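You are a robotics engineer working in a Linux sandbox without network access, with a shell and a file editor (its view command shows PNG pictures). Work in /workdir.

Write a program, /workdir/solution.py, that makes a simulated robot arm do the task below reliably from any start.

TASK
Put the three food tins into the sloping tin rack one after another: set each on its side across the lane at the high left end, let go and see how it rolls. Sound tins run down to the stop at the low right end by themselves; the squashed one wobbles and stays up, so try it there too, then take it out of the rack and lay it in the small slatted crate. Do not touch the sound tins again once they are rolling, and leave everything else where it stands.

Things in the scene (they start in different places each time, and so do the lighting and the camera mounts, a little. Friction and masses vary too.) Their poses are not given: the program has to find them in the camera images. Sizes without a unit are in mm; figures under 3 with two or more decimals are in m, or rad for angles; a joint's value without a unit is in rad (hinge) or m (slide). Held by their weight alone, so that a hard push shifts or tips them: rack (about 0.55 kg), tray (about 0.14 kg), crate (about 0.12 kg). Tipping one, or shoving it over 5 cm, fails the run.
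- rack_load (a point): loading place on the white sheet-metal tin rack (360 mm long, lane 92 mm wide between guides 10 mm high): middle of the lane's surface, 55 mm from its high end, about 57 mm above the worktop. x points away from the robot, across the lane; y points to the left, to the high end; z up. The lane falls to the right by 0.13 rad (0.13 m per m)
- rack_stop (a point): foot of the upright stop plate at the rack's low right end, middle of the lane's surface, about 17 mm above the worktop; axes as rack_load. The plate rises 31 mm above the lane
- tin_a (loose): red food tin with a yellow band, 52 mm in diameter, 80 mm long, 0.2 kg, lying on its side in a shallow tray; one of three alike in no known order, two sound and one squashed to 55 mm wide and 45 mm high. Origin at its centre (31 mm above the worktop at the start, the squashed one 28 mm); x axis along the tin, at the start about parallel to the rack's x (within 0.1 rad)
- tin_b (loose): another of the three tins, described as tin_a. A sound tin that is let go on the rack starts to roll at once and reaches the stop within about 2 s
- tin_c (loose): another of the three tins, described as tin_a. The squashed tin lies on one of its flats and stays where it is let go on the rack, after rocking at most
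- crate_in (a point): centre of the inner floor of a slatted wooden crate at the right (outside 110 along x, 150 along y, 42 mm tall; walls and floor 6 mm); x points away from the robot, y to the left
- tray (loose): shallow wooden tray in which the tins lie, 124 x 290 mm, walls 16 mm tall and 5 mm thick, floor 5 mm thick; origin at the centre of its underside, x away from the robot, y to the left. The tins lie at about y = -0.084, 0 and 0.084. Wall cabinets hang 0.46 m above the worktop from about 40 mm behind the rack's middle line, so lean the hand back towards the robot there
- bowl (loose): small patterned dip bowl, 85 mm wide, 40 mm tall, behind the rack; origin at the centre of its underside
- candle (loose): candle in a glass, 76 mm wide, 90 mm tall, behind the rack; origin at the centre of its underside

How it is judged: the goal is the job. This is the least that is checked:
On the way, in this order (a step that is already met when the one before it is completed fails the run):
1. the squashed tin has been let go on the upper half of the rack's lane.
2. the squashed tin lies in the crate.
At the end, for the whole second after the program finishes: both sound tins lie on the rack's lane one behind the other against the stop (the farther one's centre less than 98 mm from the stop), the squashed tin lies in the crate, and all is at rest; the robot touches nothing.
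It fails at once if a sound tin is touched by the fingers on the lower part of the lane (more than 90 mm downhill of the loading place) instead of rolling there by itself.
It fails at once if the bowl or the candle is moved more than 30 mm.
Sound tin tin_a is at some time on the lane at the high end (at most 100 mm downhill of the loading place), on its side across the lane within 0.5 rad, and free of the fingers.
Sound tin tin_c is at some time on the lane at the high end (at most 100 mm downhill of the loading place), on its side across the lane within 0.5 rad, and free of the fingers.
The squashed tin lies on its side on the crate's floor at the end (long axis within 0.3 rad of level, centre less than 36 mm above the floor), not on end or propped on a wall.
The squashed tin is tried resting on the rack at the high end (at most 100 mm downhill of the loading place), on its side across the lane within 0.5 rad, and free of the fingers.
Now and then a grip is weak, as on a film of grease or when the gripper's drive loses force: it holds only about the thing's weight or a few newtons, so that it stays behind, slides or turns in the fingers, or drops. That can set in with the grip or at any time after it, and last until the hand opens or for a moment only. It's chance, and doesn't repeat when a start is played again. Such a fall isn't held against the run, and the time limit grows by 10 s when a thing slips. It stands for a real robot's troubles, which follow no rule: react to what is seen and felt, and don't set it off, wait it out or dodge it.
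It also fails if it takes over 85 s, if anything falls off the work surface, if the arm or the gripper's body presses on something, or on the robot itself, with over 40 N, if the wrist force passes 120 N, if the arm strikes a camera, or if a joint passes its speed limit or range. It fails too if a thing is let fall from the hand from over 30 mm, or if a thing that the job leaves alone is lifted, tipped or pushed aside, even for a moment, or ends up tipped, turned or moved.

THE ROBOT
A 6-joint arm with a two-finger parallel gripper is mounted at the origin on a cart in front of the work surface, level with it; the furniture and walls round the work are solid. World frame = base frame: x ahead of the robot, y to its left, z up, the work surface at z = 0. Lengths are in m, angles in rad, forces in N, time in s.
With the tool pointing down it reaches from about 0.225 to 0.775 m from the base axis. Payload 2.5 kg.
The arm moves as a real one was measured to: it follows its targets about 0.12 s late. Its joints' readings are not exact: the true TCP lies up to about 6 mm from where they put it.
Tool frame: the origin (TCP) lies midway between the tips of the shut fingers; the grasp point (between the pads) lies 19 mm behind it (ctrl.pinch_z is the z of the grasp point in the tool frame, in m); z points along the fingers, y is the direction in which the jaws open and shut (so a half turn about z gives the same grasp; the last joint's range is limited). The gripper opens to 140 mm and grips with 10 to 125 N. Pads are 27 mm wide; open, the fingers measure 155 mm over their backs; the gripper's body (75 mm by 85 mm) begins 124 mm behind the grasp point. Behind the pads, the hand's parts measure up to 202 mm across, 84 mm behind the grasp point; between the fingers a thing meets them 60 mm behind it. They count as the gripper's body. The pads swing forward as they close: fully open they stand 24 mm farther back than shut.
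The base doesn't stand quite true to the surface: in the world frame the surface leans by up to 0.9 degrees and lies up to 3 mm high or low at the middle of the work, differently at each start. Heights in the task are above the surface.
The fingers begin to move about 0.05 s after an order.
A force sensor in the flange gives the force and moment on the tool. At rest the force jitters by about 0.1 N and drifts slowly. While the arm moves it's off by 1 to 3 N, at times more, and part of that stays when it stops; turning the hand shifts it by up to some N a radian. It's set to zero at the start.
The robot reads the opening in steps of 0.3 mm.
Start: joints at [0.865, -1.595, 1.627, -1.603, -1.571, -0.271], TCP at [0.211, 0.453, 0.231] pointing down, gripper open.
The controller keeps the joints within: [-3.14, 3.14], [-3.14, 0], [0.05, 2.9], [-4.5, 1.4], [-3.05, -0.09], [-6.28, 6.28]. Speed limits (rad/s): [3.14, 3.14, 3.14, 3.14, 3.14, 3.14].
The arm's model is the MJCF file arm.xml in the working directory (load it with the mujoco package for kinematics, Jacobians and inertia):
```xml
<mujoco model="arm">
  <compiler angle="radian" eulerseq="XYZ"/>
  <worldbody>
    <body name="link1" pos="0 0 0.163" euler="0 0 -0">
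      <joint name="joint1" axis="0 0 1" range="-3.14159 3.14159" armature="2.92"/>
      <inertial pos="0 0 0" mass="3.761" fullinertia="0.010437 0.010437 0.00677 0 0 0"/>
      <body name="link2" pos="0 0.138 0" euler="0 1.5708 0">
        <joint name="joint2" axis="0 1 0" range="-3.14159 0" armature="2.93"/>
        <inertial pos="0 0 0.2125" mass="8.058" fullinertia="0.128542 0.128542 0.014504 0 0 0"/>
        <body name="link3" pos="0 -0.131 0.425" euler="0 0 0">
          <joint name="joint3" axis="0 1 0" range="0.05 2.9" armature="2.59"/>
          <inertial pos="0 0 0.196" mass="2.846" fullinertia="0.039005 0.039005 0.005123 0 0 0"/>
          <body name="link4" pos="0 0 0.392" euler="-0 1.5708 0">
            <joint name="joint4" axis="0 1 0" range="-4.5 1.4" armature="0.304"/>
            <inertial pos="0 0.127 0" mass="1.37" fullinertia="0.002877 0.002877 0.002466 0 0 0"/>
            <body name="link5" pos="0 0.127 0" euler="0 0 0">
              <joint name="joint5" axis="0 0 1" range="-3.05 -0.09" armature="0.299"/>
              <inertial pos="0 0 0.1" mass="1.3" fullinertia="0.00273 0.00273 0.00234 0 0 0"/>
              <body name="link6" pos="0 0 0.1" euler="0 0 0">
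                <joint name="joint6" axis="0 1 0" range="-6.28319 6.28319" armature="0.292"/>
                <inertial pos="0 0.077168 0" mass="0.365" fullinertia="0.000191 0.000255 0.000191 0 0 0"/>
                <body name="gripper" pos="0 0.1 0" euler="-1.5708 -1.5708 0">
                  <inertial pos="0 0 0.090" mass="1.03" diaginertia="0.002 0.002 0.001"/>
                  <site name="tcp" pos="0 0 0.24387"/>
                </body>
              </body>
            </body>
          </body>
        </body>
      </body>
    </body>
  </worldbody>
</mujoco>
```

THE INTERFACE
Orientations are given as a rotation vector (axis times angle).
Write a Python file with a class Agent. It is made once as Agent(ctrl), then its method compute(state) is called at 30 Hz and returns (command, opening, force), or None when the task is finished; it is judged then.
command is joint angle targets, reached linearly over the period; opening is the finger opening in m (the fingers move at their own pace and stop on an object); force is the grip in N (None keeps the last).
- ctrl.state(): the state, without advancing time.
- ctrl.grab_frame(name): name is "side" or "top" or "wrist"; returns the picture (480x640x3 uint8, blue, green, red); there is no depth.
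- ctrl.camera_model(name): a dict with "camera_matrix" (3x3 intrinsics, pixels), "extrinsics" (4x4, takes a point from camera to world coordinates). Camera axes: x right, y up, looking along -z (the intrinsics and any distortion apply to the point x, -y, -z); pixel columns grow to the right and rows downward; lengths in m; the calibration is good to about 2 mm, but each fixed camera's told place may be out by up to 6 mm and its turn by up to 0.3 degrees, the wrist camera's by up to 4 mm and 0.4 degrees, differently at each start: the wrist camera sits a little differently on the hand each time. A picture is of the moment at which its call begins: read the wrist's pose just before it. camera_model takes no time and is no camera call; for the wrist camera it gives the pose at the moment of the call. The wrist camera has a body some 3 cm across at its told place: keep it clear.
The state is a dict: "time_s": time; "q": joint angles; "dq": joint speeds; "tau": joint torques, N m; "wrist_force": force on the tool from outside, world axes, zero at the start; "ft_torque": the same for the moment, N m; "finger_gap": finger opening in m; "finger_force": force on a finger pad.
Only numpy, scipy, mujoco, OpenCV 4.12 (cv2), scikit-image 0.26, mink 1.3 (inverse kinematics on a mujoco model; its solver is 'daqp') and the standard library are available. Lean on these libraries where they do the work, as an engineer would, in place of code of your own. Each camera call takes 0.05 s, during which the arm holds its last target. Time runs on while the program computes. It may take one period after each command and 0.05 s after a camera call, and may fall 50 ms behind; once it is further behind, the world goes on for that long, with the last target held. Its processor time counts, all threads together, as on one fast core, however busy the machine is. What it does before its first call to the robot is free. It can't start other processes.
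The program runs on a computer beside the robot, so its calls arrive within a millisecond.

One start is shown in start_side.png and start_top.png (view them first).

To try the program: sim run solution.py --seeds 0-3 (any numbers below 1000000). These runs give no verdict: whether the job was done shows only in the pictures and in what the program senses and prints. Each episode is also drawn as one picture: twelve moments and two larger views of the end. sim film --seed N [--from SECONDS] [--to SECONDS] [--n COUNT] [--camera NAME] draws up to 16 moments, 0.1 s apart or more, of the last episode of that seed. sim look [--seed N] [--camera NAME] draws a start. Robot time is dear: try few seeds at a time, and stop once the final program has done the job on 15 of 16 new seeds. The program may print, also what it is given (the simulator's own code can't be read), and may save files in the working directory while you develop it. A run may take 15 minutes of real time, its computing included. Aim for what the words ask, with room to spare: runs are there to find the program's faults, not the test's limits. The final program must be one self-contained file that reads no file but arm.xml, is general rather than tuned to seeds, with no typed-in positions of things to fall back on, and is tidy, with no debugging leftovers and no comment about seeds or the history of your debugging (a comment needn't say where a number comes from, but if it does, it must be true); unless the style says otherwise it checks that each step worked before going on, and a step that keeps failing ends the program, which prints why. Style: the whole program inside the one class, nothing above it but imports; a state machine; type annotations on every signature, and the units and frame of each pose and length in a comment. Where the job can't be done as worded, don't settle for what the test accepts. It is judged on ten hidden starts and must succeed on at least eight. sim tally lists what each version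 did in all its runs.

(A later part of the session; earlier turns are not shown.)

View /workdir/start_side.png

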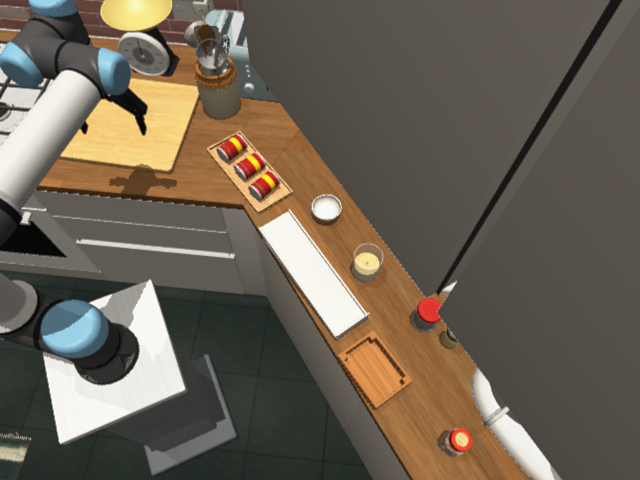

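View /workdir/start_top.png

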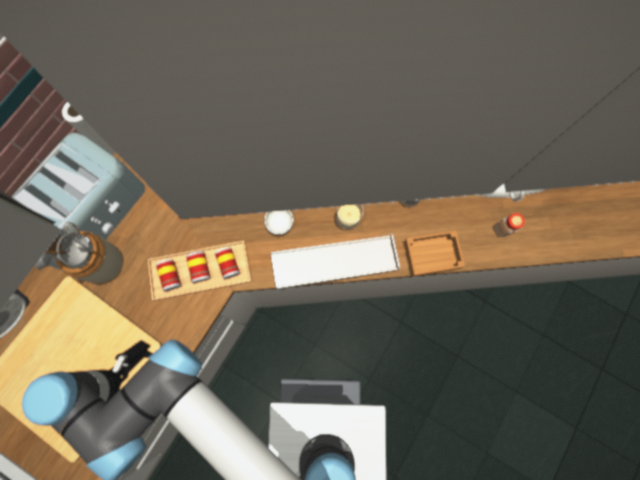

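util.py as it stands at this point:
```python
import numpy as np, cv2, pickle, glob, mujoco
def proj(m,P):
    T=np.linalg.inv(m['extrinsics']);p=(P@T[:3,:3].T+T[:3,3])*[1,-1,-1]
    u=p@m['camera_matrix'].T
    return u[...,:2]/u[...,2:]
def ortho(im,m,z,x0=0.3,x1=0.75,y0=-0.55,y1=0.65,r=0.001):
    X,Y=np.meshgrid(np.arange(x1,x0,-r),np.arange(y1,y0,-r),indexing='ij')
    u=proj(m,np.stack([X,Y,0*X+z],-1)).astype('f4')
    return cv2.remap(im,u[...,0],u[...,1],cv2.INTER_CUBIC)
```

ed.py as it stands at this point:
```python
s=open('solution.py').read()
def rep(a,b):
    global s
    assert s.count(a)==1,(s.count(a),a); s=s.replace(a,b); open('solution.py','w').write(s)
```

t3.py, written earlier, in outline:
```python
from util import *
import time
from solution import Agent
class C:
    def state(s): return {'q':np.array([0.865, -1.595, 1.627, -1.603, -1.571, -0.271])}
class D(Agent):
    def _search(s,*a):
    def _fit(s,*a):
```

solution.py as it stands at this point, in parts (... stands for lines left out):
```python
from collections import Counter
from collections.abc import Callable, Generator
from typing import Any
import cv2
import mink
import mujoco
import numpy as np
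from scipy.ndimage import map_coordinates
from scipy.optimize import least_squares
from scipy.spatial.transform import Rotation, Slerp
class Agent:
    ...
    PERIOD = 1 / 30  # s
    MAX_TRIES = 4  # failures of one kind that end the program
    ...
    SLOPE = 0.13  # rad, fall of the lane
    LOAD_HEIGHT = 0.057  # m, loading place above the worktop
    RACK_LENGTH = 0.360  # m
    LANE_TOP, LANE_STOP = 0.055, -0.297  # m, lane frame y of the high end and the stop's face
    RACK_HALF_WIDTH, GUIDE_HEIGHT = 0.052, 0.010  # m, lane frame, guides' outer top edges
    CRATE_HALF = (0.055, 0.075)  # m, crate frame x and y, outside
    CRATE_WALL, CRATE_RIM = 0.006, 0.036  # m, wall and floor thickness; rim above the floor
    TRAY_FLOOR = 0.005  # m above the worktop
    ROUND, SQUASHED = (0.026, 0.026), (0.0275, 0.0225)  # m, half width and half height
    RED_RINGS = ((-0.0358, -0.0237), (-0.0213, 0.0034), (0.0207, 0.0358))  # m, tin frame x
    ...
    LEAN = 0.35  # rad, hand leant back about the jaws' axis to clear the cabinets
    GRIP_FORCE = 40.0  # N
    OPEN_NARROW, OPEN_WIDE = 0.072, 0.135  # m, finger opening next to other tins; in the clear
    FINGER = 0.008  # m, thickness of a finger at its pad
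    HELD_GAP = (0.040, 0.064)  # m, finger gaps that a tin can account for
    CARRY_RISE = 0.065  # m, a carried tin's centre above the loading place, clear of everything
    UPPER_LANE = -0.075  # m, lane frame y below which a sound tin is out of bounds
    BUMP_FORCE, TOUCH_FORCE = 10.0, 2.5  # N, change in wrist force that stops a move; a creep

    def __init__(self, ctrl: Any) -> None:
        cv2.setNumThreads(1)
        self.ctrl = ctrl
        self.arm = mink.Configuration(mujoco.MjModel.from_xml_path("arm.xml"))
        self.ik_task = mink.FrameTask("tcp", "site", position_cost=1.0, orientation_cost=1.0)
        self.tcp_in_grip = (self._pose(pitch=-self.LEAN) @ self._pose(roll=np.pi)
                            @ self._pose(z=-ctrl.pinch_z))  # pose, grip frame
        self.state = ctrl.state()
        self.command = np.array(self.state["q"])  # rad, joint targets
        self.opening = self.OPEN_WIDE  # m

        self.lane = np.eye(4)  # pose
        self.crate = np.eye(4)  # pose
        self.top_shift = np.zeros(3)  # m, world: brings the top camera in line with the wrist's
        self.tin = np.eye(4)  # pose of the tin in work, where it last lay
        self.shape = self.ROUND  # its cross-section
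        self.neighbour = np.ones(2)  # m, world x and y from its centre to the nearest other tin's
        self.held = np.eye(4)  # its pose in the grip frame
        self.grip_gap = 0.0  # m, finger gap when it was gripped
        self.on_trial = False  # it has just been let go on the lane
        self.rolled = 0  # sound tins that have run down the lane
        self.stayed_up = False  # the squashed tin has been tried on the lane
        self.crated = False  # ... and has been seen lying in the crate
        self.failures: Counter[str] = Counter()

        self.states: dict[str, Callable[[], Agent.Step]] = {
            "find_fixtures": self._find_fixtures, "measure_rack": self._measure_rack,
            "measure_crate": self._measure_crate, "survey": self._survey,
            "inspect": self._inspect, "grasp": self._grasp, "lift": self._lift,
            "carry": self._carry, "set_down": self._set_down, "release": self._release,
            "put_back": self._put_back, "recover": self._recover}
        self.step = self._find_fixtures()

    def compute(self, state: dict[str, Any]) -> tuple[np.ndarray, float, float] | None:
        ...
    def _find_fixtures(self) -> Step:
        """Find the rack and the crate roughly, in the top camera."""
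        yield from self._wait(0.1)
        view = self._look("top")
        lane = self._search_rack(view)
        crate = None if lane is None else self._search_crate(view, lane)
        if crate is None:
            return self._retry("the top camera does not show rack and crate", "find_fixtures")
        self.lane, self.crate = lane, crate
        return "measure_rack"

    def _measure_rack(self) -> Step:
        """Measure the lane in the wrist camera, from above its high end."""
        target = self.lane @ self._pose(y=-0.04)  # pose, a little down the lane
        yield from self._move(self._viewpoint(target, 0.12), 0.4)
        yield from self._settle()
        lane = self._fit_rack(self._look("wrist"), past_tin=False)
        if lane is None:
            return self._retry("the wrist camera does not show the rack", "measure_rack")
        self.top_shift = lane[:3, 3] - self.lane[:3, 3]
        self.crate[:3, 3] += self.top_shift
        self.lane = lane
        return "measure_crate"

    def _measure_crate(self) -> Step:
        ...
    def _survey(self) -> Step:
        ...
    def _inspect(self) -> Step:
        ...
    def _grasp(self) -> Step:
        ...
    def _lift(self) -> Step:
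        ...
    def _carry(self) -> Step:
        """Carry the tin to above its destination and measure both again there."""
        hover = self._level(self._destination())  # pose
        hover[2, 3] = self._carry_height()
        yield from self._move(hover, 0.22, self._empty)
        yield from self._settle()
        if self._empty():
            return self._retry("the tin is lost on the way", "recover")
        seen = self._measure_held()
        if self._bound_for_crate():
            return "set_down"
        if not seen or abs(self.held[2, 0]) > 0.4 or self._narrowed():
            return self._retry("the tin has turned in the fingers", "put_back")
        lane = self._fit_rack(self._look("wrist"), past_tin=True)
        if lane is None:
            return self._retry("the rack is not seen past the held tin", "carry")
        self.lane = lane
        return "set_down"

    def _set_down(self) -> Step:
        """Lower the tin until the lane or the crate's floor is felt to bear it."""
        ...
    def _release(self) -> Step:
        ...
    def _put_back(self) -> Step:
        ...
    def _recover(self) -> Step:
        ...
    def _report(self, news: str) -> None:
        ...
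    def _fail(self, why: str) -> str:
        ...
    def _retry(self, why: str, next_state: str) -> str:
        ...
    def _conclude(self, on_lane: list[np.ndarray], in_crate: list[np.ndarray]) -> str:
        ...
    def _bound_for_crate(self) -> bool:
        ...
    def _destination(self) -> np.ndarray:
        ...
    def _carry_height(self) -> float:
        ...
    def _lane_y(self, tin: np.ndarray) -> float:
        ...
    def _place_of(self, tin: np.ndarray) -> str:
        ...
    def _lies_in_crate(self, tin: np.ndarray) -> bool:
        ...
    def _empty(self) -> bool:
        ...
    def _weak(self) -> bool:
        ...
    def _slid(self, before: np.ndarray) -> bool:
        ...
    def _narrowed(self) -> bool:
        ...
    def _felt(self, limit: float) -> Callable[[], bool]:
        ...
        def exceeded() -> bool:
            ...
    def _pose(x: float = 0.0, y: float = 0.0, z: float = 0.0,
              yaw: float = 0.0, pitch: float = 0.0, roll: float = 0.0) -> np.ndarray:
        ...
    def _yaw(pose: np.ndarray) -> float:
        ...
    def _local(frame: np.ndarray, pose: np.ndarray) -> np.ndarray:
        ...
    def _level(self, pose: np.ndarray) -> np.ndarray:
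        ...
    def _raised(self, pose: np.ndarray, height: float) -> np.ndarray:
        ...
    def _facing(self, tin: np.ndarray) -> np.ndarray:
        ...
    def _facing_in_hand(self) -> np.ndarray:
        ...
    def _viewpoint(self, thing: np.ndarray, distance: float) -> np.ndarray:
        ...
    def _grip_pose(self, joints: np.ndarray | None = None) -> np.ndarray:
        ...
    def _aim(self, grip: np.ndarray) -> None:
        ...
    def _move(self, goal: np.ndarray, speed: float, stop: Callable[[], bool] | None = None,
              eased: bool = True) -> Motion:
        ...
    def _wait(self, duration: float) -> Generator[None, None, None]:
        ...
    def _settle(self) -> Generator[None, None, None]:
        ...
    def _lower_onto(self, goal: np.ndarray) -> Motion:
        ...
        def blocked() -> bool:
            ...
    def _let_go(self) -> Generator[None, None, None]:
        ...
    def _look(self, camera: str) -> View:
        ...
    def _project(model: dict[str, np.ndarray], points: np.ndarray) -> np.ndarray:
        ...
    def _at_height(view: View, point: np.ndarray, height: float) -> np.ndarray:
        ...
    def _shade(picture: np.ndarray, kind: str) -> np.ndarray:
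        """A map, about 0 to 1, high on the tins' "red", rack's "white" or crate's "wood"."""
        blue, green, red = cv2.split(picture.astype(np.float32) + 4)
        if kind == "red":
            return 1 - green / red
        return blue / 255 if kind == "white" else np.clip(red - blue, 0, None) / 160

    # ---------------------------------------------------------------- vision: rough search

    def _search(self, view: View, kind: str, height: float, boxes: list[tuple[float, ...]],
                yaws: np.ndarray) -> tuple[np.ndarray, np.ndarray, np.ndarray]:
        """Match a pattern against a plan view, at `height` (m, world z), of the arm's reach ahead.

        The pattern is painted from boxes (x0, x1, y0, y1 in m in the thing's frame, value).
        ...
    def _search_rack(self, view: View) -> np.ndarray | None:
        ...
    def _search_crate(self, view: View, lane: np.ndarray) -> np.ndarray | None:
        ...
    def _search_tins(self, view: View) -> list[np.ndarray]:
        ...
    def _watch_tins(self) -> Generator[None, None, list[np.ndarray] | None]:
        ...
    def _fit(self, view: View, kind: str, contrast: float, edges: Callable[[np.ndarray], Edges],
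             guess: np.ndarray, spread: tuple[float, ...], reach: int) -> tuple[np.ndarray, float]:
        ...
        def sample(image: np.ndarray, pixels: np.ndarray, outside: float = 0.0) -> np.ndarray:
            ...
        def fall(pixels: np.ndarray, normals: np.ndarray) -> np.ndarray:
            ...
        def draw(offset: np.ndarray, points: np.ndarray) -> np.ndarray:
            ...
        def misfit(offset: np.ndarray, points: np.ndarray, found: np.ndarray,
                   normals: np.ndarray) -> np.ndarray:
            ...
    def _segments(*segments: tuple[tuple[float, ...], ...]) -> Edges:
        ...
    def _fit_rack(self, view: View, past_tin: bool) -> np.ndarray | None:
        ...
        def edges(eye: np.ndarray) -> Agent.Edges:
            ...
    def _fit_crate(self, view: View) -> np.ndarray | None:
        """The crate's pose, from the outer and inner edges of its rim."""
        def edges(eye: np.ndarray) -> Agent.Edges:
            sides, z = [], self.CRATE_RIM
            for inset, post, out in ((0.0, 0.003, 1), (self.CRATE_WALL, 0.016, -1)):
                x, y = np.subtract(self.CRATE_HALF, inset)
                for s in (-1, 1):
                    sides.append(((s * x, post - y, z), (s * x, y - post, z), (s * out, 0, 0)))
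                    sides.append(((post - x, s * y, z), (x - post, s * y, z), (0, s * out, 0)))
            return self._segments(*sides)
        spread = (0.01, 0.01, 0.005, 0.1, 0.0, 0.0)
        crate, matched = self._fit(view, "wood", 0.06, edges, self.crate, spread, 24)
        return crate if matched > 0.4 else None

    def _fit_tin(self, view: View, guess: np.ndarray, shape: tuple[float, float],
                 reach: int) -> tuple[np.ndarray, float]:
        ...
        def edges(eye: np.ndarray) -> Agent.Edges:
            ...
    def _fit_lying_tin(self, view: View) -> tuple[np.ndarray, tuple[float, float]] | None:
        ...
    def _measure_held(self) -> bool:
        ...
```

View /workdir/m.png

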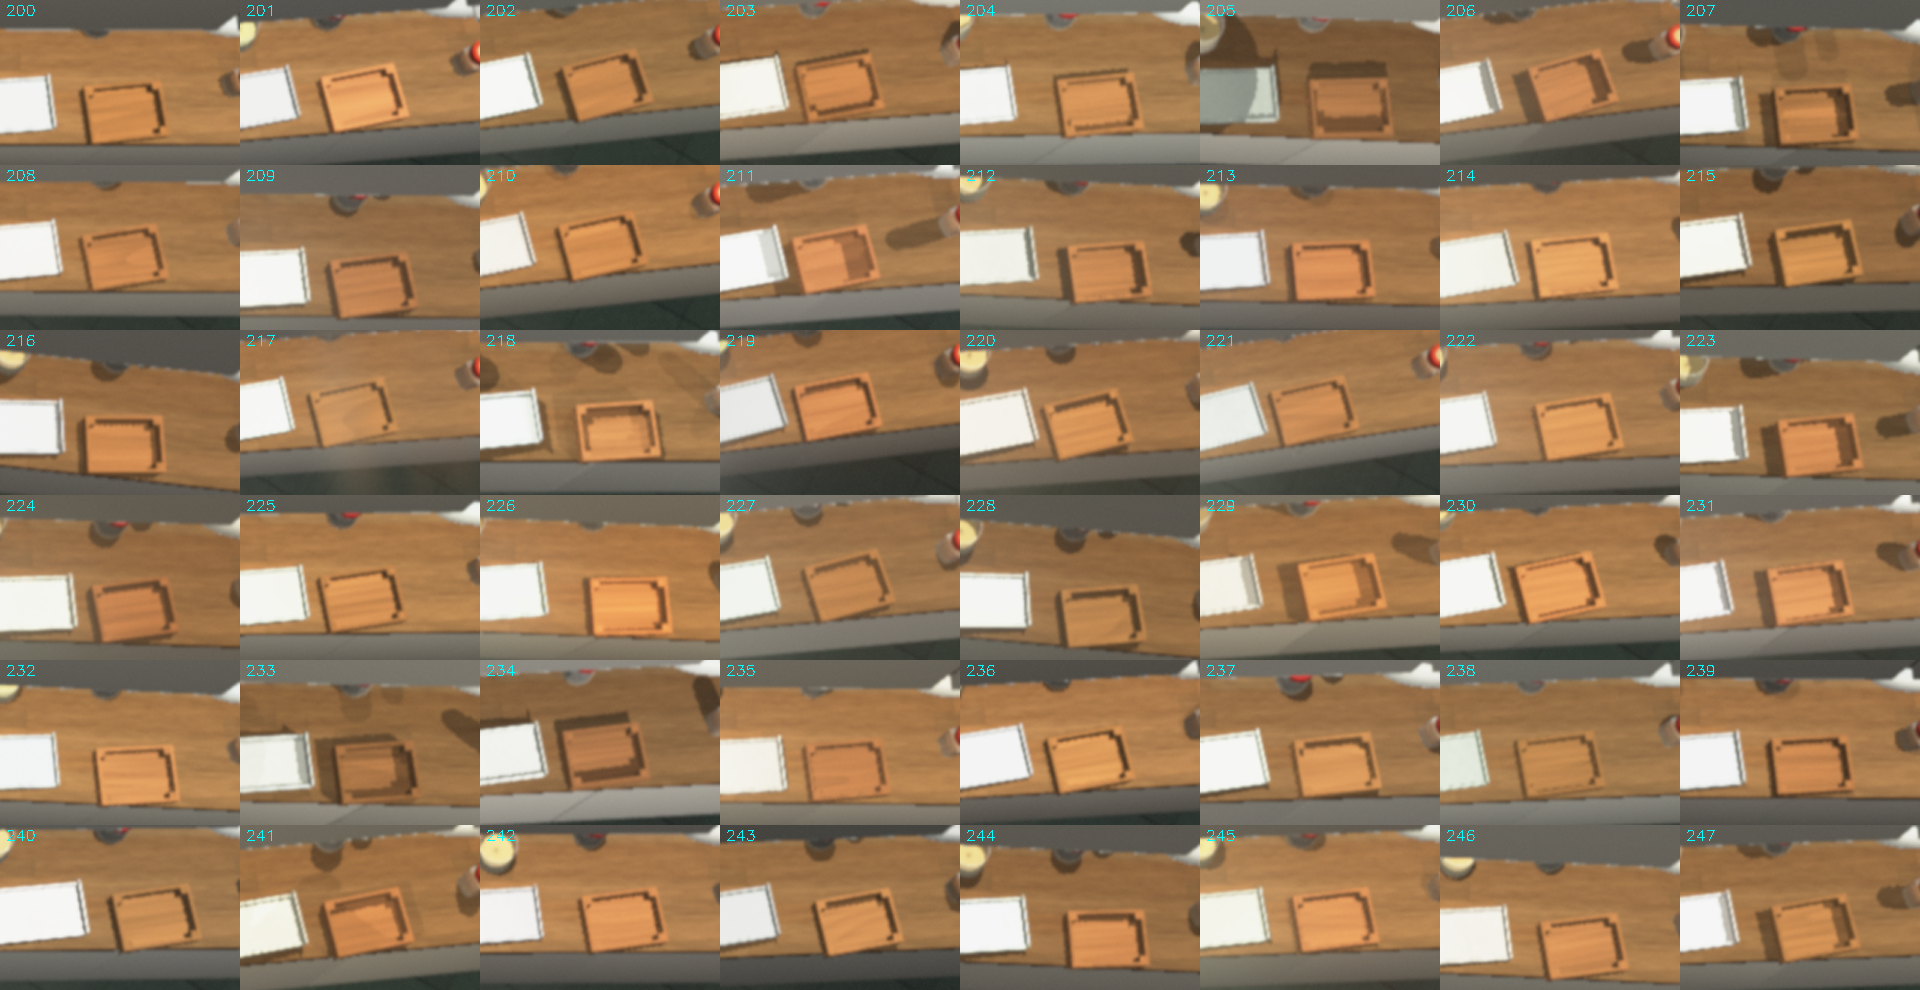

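```bash
cd /workdir; mkdir -p cr; (cat solution.py; cat <<'E'

import pickle, time as _t
Base=Agent
class Agent(Base):
    def __init__(s,c):
        s.fr=[]; super().__init__(c); s.side=Base._look(s,'side')
    def _look(s,c):
        v=super()._look(c); s.fr.append(v); return v
    def _search_crate(s,v,lane):
        return s._level(lane)@s._pose(x=-0.035,y=-0.415,z=-0.05)
    def _fit_rack(s,v,past_tin):
        r=super()._fit_rack(v,past_tin); print('rack',r is not None); return s.lane if r is None else r
    def _fit_crate(s,v):
        pickle.dump((s.fr,s.side,s.lane,s.top_shift),open('cr/%d.pkl'%(_t.time()*1e3),'wb')); return s.crate
    def _survey(s):
        yield
        return 'done'
E
) > probe3.py; for s in 109 110 111 205 206 211 217 224 233 234 238 241; do sim run probe3.py --seeds $s | grep -E "ran|rack"; mv cr/1?????????*.pkl cr/s$s.pkl; done
python -c "
from util import *
ims=[]
for f in sorted(glob.glob('cr/s*')):
    fr=pickle.load(open(f,'rb'))[0]; t=fr[-1][0][60:400].copy(); cv2.putText(t,f,(5,20),0,.7,(255,255,0),2); ims.append(t)
cv2.imwrite('m.png',np.vstack([np.hstack(ims[i:i+3]) for i in range(0,12,3)]))"
```

View /workdir/m.png

```text
seed 109: ran (4.96 s, 0.23 s of it while the program computed)
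    rack True
seed 110: ran (4.95 s, 0.22 s of it while the program computed)
    rack True
seed 111: ran (5.0 s, 0.2 s of it while the program computed)
    rack True
seed 205: ran (4.99 s, 0.23 s of it while the program computed)
    rack True
seed 206: ran (4.98 s, 0.21 s of it while the program computed)
    rack True
seed 211: ran (5.0 s, 0.23 s of it while the program computed)
    rack True
seed 217: ran (4.98 s, 0.21 s of it while the program computed)
    rack True
seed 224: ran (5.01 s, 0.21 s of it while the program computed)
    rack True
seed 233: ran (4.98 s, 0.22 s of it while the program computed)
    rack True
seed 234: ran (4.98 s, 0.21 s of it while the program computed)
    rack True
seed 238: ran (4.94 s, 0.21 s of it while the program computed)
    rack True
seed 241: ran (5.0 s, 0.2 s of it while the program computed)
    rack True
```

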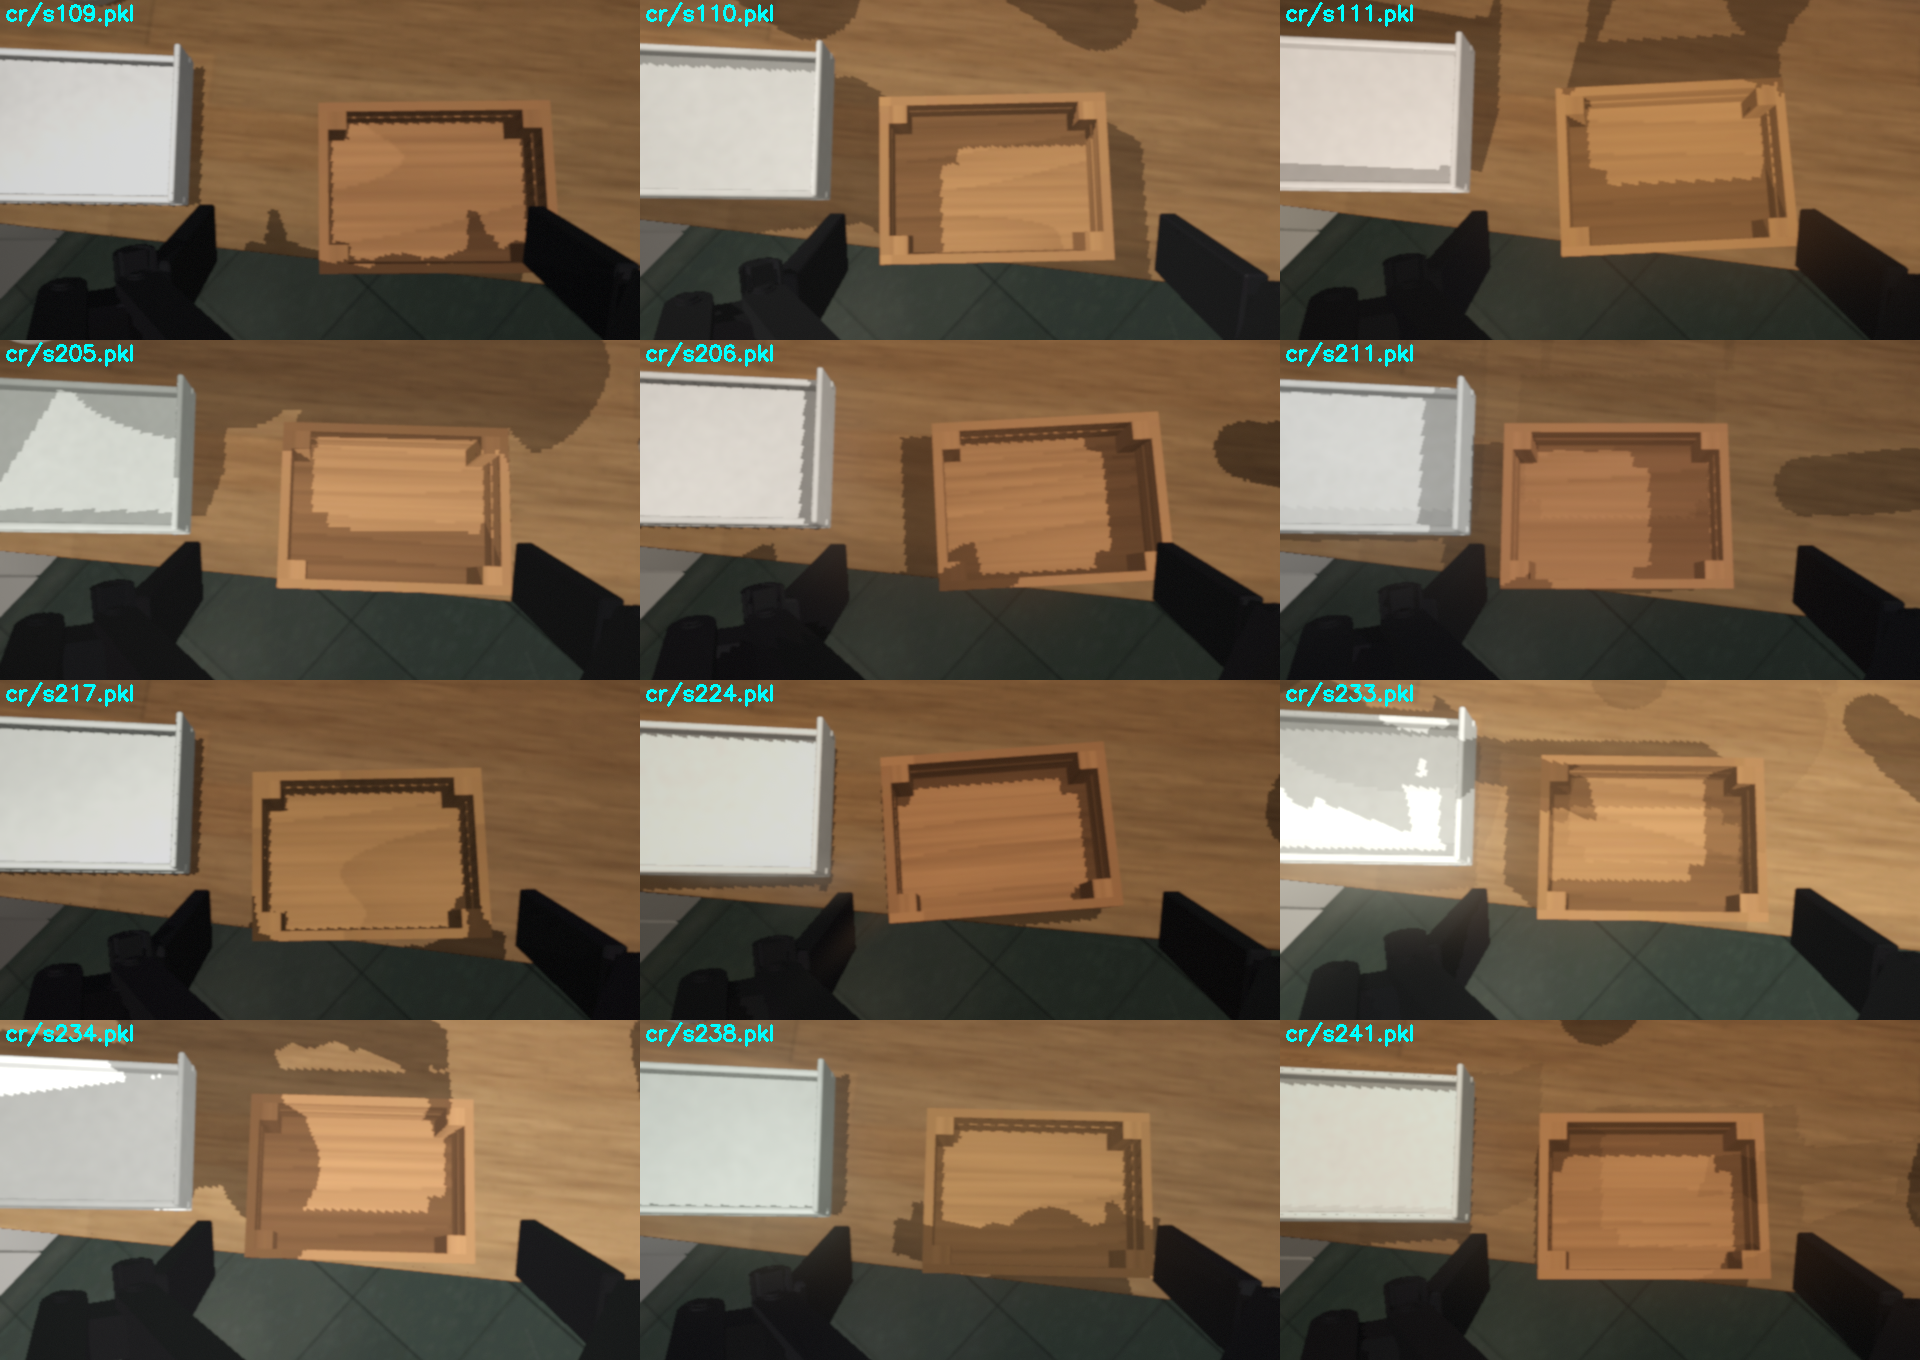

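```bash
cd /workdir; cp solution.py v1.py; grep -n "rough search" solution.py; sed -n '/rough search/,/exact fit/p' solution.py
```

```text
519:    # ---------------------------------------------------------------- vision: rough search
    # ---------------------------------------------------------------- vision: rough search

    def _search(self, view: View, kind: str, height: float, boxes: list[tuple[float, ...]],
                yaws: np.ndarray) -> tuple[np.ndarray, np.ndarray, np.ndarray]:
        """Match a pattern against a plan view, at `height` (m, world z), of the arm's reach ahead.

        The pattern is painted from boxes (x0, x1, y0, y1 in m in the thing's frame, value).
        Returns the grid (m, world) and, for each of its points, the best score and its yaw.
        """
        cell = 0.003  # m
        grid = np.stack(np.meshgrid(np.arange(0.2, 0.85, cell), np.arange(-0.8, 0.8, cell),
                                    [height], indexing="ij"), axis=-1)[:, :, 0]
        pixels = self._project(view[1], grid).astype(np.float32)
        plan = cv2.remap(self._shade(view[0], kind), pixels, None, cv2.INTER_LINEAR,
                         borderMode=cv2.BORDER_REPLICATE)
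        if kind != "white":  # only what stands out above the worktop counts, not the worktop's edge
            plan = np.maximum(plan, np.percentile(plan[plan > 0.2], 60))
        half = int(np.hypot(boxes[0][1], boxes[0][3]) / cell) + 2
        across, along = np.mgrid[-half:half + 1, -half:half + 1] * cell
        scores = []
        for yaw in yaws:
            x = np.cos(yaw) * across + np.sin(yaw) * along
            y = np.cos(yaw) * along - np.sin(yaw) * across
            pattern, support = np.zeros_like(x), np.zeros_like(x)
            for x0, x1, y0, y1, value in boxes:
                inside = np.minimum(np.minimum(x - x0, x1 - x), np.minimum(y - y0, y1 - y))
                cover = np.clip(inside / cell + 0.5, 0, 1)
                pattern += cover * (value - pattern)
                support = np.maximum(support, cover)
            pattern -= support * pattern.sum() / support.sum()
            scores.append(cv2.filter2D(plan, -1, pattern / (pattern ** 2).sum()))
        return grid, np.max(scores, axis=0), yaws[np.argmax(scores, axis=0)]

    def _search_rack(self, view: View) -> np.ndarray | None:
        """The lane's pose, from the best white strip of the rack's size."""
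        width, length = self.RACK_HALF_WIDTH, self.RACK_LENGTH / 2  # m, halves
        middle = self.LANE_TOP - length  # m, lane frame y
        boxes = [(-width - 0.02, width + 0.02, -length - 0.02, length + 0.02, 0),
                 (-width, width, -length, length, 1)]
        height = self.LOAD_HEIGHT + middle * self.SLOPE + self.GUIDE_HEIGHT
        grid, score, yaw = self._search(view, "white", height, boxes, np.arange(-0.6, 0.6, 0.03))
        best = np.unravel_index(score.argmax(), score.shape)
        if score[best] < 0.25:
            return None
        strip = self._pose(*grid[best], yaw=yaw[best])
        high, low = (  # m, world: the two ends, each at its own height
            self._at_height(view, (strip @ self._pose(y=y))[:3, 3], height + y * self.SLOPE)
            for y in (length, -length))
        heading = np.arctan2(low[0] - high[0], high[1] - low[1])
        return (self._pose(*(high + low) / 2, yaw=heading, roll=self.SLOPE)
                @ self._pose(y=-middle, z=-self.GUIDE_HEIGHT))

    def _search_crate(self, view: View, lane: np.ndarray) -> np.ndarray | None:
        """The crate's pose, from the best light wooden patch of its size right of the rack."""
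        x, y = self.CRATE_HALF
        boxes = [(-x - 0.009, x + 0.009, -y - 0.009, y + 0.009, 0), (-x, x, -y, y, 1)]
        grid, score, yaw = self._search(view, "wood", self.CRATE_WALL + self.CRATE_RIM, boxes,
                                        self._yaw(lane) + np.arange(-0.4, 0.4, 0.04))
        across, along, _ = np.moveaxis((grid - lane[:3, 3]) @ self._level(lane)[:3, :3], -1, 0)
        score[(along > self.LANE_STOP - y + 0.015) | (np.abs(across) > 0.2)] = 0
        best = np.unravel_index(score.argmax(), score.shape)
        if score[best] < 0.05:
            return None
        return self._pose(*grid[best], yaw=yaw[best]) @ self._pose(z=-self.CRATE_RIM)

    def _search_tins(self, view: View) -> list[np.ndarray]:
        """Poses of up to three tins lying on their sides, from the rings of their labels."""
        radius = self.ROUND[0]
        boxes = [(-0.044, 0.044, -radius - 0.005, radius + 0.005, 0)]
        boxes += [(x0, x1, -radius, radius, 1) for x0, x1 in self.RED_RINGS]
        yaws = self._yaw(self.lane) + np.linspace(-np.pi, np.pi, 32, endpoint=False)
        grid, score, yaw = self._search(view, "red", 0.06, boxes, yaws)
        tins = []
        while len(tins) < 3 and score.max() > 0.17:
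            best = np.unravel_index(score.argmax(), score.shape)
            score[np.linalg.norm(grid - grid[best], axis=-1) < 0.048] = 0
            tin = self._pose(*grid[best], yaw=yaw[best])
            height = self.TRAY_FLOOR + radius  # m, world z of its centre
            if self._place_of(tin) in ("upper", "lower"):
                height = self.lane[2, 3] + self._lane_y(tin) * self.SLOPE + radius
            face = height + 0.7 * radius  # m, world z of the side turned to the camera
            tin[:3, 3] = (*self._at_height(view, grid[best], face)[:2], height)
            tins.append(tin)
        return tins

    def _watch_tins(self) -> Generator[None, None, list[np.ndarray] | None]:
        """Poses of the three tins, once two looks agree; None if they never do."""
        before: list[np.ndarray] = []
        for _ in range(8):
            yield from self._wait(0.2)
            tins = self._search_tins(self._look("top"))
            if len(tins) == len(before) == 3 and all(
                    min(np.linalg.norm(tin[:3, 3] - old[:3, 3]) for old in before) < 0.005
                    for tin in tins):
                return tins
            before = tins
        return None

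    # ---------------------------------------------------------------- vision: exact fit
```

```bash
cd /workdir; python - <<'E'
import ed
from ed import rep
s=ed.s
a=s.index("    def _search(self, view"); b=s.index("        half = int(np.hypot")
rep(s[a:b],'''    def _plan(self, view: View, kind: str, area: tuple[float, ...], height: float,
              cell: float) -> tuple[np.ndarray, np.ndarray]:
        """A grid (m, world) over `area` (x0, x1, y0, y1) at `height`, and the `kind` map on it."""
        grid = np.stack(np.meshgrid(np.arange(*area[:2], cell), np.arange(*area[2:], cell),
                                    [height], indexing="ij"), axis=-1)[:, :, 0]
        pixels = self._project(view[1], grid).astype(np.float32)
        return grid, cv2.remap(self._shade(view[0], kind), pixels, None, cv2.INTER_LINEAR,
                               borderMode=cv2.BORDER_REPLICATE)

    @staticmethod
    def _match(plan: np.ndarray, cell: float, boxes: list[tuple[float, ...]],
               yaws: np.ndarray) -> tuple[np.ndarray, np.ndarray]:
        """The best score of a pattern, and its yaw (rad, world), at each point of a plan view.

        The pattern is painted from boxes (x0, x1, y0, y1 in m in the thing's frame, value).
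        """
''')
rep("return grid, np.max(scores, axis=0)","return np.max(scores, axis=0)")
rep('''        grid, score, yaw = self._search(view, "white", height, boxes, np.arange(-0.6, 0.6, 0.03))
''','''        grid, plan = self._plan(view, "white", self.REACH, height, self.CELL)
        score, yaw = self._match(plan, self.CELL, boxes, np.arange(-0.6, 0.6, 0.03))
''')
rep('''        grid, score, yaw = self._search(view, "red", 0.06, boxes, yaws)
''','''        grid, plan = self._plan(view, "red", self.REACH, 0.06, self.CELL)
        plan = np.maximum(plan, np.median(plan[plan > 0.2]))  # only what is redder than wood counts
        score, yaw = self._match(plan, self.CELL, boxes, yaws)
''')
s=ed.s
a=s.index("    def _search_crate("); b=s.index("    def _search_tins(")
rep(s[a:b],'''    def _search_crate(self, view: View, cell: float) -> np.ndarray | None:
        """The crate's pose, from the best light, thin rim of its size to the right of the rack.

        Tint and shadows vary, so every edge counts alike however strong it is: the rim is
        matched against the divergence of the picture's normalised gradient. `cell` is in m.
        """
        (x, y), wall = self.CRATE_HALF, self.CRATE_WALL
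        end_x, end_y, _ = (self.lane @ self._pose(y=self.LANE_STOP))[:3, 3]  # m, world
        area = (end_x - 0.2, end_x + 0.2, end_y - 0.4, end_y + 0.05)  # m, world
        height = self.lane[2, 3] - self.LOAD_HEIGHT + wall + self.CRATE_RIM  # m, world z
        grid, plan = self._plan(view, "wood", area, height, cell)
        slope = np.array(np.gradient(cv2.GaussianBlur(plan, (0, 0), 0.6)))
        slope /= np.hypot(np.linalg.norm(slope, axis=0), 0.025)
        ridges = -np.gradient(slope[0], axis=0) - np.gradient(slope[1], axis=1)
        boxes = [(-x - wall, x + wall, -y - wall, y + wall, 0), (-x, x, -y, y, 1),
                 (wall - x, x - wall, wall - y, y - wall, 0)]
        yaws = self._yaw(self.lane) + np.arange(-0.3, 0.3, 10 * cell)
        score, yaw = self._match(ridges, cell, boxes, yaws)
        score[grid[..., 1] > end_y - y + 0.015] = 0
        best = np.unravel_index(score.argmax(), score.shape)
        if score[best] < 0.05:
            return None
        return self._pose(*grid[best], yaw=yaw[best]) @ self._pose(z=-self.CRATE_RIM)

''')
rep('''    def __init__(self''','''    # The rough search
    REACH = (0.2, 0.85, -0.8, 0.8)  # m, world x0, x1, y0, y1: all that the arm reaches ahead
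    CELL = 0.003  # m, about a pixel of the top camera

    def __init__(self''')
rep('''        crate = None if lane is None else self._search_crate(view, lane)
        if crate is None:
            return self._retry("the top camera does not show rack and crate", "find_fixtures")
        self.lane, self.crate = lane, crate
''','''        if lane is None:
            return self._retry("the top camera does not show the rack", "find_fixtures")
        self.lane = lane
        crate = self._search_crate(view, self.CELL)
        if crate is None:
            return self._retry("the top camera does not show the crate", "find_fixtures")
        self.crate = crate
''')
rep('''        """The crate's pose, from the outer and inner edges of its rim."""
''','''        """The crate's pose, from the outer and inner edges of its rim."""
        guess = self._search_crate(view, self.CELL / 2)
        if guess is None:
            return None

''')
rep('edges, self.crate, spread, 24)','edges, guess, spread, 0)')
E
cat > t8.py <<'E'
from util import *
import time
from solution import Agent
from t3 import C,sh
from skimage.feature import peak_local_max
class D(Agent):
    def _match(s,*a):
        t=time.time(); r=super()._match(*a); s.sc=r[0]; s.t=time.time()-t; return r
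    def _fit(s,*a):
        r=super()._fit(*a); s.m=r[1]; return r
    def pk(s,d=3,n=2):
        p=peak_local_max(s.sc,min_distance=d,num_peaks=n); return ' '.join('%.2f'%s.sc[tuple(x)] for x in p)
sets=[(f,pickle.load(open(f,'rb'))[0]) for f in sorted(glob.glob('cr/s*'))]+[(f,[x[3] for x in pickle.load(open(f,'rb'))[0][:3]]) for f in sorted(glob.glob('data/r_*'))]
ims=[]
for f,fr in sets:
    a=D(C()); a.lane=a._search_rack(fr[0]); o=f[:12]+' rack '+a.pk(30)
    c0=a._search_crate(fr[0],a.CELL); o+=' top '+a.pk()
    a._search_tins(fr[0]); a.sc=a._match.__func__ and a.sc
    l=a._fit_rack(fr[1],False); o+=' m %.2f'%a.m; d=l[:3,3]-a.lane[:3,3]; a.lane=l
    c1=a._search_crate(fr[2],a.CELL/2); o+=' wrist '+a.pk()+' t%.2f'%a.t
    c=a._fit_crate(fr[2]); o+=' m %.2f'%a.m
    if c is None: print(o,'NONE'); c=c1
    print(o,sh(c),'top err',None if c0 is None else ((c0[:3,3]+d-c[:3,3])*1e3).round(),'srch err',((c1[:3,3]-c[:3,3])*1e3).round(),'dz %.1f'%((l[2,3]-c[2,3])*1e3-51))
    im=fr[2][0].copy(); P=np.array([[x*.055,y*.075,.036,1] for x,y in((1,1),(1,-1),(-1,-1),(-1,1))])@c.T
    cv2.polylines(im,[proj(fr[2][1],P[:,:3]).round().astype('i4')],True,(255,0,0)); ims.append(im[100:400,180:600])
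ims+=[0*ims[0]]*(-len(ims)%4)
cv2.imwrite('m.png',np.vstack([np.hstack(ims[i:i+4]) for i in range(0,len(ims),4)]))
E
python t8.py
```

View /workdir/m.png

```text
cr/s109.pkl rack 0.57 0.11 top 0.57 0.41 m 0.94 wrist 0.18 0.16 t0.18 m 0.79 [585.2 -332.0 19.9 | 0.223 0.000] top err [10. -3. -9.] srch err [ 2. -1. -9.] dz -9.4
cr/s110.pkl rack 0.54 0.13 top 0.66 0.36 m 0.98 wrist 0.47 0.30 t0.17 m 0.90 [577.4 -293.3 10.5 | 0.251 0.000] top err [ 5.  6. -2.] srch err [ 1. -1. -2.] dz -2.4
cr/s111.pkl rack 0.43 0.14 top 0.66 0.35 m 0.94 wrist 0.43 0.27 t0.17 m 0.78 [585.1 -333.6 15.6 | 0.289 0.000] top err [-1.  2. -7.] srch err [ 2. -0. -7.] dz -6.6
cr/s205.pkl rack 0.38 0.15 top 0.59 0.34 m 0.98 wrist 0.43 0.27 t0.17 m 0.81 [583.2 -329.8 12.3 | 0.175 0.000] top err [ 0.  3. -2.] srch err [ 0. -0. -2.] dz -2.5
cr/s206.pkl rack 0.54 0.14 top 0.58 0.36 m 0.93 wrist 0.35 0.26 t0.16 m 0.81 [588.3 -332.5 8.6 | 0.277 0.000] top err [ 3.  2. -6.] srch err [ 1. -1. -6.] dz -6.2
cr/s211.pkl rack 0.59 0.17 top 0.59 0.39 m 0.95 wrist 0.46 0.29 t0.17 m 0.82 [581.9 -285.7 7.8 | 0.232 0.000] top err [ 3.  4. -1.] srch err [ 1. -1. -1.] dz -0.5
cr/s217.pkl rack 0.58 0.12 top 0.52 0.35 m 0.96 wrist 0.32 0.23 t0.17 m 0.82 [580.7 -292.3 13.0 | 0.257 0.000] top err [ 5.  2. -7.] srch err [ 1. -0. -7.] dz -6.9
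cr/s224.pkl rack 0.57 0.13 top 0.47 0.37 m 0.99 wrist 0.45 0.29 t0.17 m 0.80 [585.1 -308.3 8.9 | 0.284 0.000] top err [ 4.  5. -3.] srch err [ 2.  0. -3.] dz -3.3
cr/s233.pkl rack 0.57 0.12 top 0.60 0.49 m 0.97 wrist 0.51 0.34 t0.17 m 0.71 [579.2 -300.5 3.0 | 0.211 0.000] top err [-1.  2.  1.] srch err [-0.  0.  1.] dz 1.2
cr/s234.pkl rack 0.58 0.16 top 0.55 0.37 m 0.98 wrist 0.43 0.29 t0.17 m 0.66 [587.0 -300.3 6.5 | 0.190 0.000] top err [-2.  1.  1.] srch err [-1. -0.  1.] dz 0.8
cr/s238.pkl rack 0.50 0.10 top 0.47 0.30 m 0.95 wrist 0.41 0.25 t0.18 m 0.73 [587.9 -304.8 5.2 | 0.211 0.000] top err [4. 3. 1.] srch err [-1. -0.  1.] dz 1.3
cr/s241.pkl rack 0.57 0.11 top 0.62 0.42 m 0.94 wrist 0.51 0.30 t0.18 m 0.84 [578.2 -312.2 7.2 | 0.224 0.000] top err [4. 2. 1.] srch err [ 0. -0.  1.] dz 0.7
data/r_5234_ rack 0.60 0.11 top 0.55 0.37 m 0.93 wrist 0.42 0.25 t0.17 m 0.84 [578.5 -314.2 10.1 | 0.219 0.000] top err [ 4.  7. -4.] srch err [ 0.  0. -4.] dz -3.8
data/r_5264_ rack 0.58 0.13 top 0.68 0.47 m 0.93 wrist 0.44 0.30 t0.17 m 0.74 [585.4 -318.5 11.8 | 0.192 0.000] top err [ 2.  4. -5.] srch err [ 1. -0. -5.] dz -5.3
data/r_5407_ rack 0.59 0.13 top 0.74 0.46 m 0.99 wrist 0.48 0.33 t0.18 m 0.82 [581.1 -302.4 4.5 | 0.169 0.000] top err [ 4.  5. -1.] srch err [-0.  0. -1.] dz -1.1
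data/r_5466_ rack 0.56 0.13 top 0.51 0.32 m 0.94 wrist 0.42 0.34 t0.19 m 0.81 [577.3 -316.0 7.2 | 0.187 0.000] top err [ 3.  4. -3.] srch err [ 1.  1. -3.] dz -2.6
data/r_5769_ rack 0.52 0.13 top 0.63 0.42 m 0.98 wrist 0.46 0.31 t0.18 m 0.76 [586.4 -306.8 14.2 | 0.210 0.000] top err [ 5.  2. -3.] srch err [ 0. -1. -3.] dz -2.7
data/r_6015_ rack 0.57 0.11 top 0.66 0.50 m 0.96 wrist 0.52 0.30 t0.17 m 0.79 [583.3 -291.7 9.9 | 0.258 0.000] top err [ 1.  3. -1.] srch err [ 0. -0. -1.] dz -1.0
data/r_7646_ rack 0.58 0.12 top 0.53 0.39 m 0.97 wrist 0.48 0.28 t0.18 m 0.80 [581.4 -319.4 3.8 | 0.167 0.000] top err [-0.  5.  2.] srch err [-0. -0.  2.] dz 1.9
```

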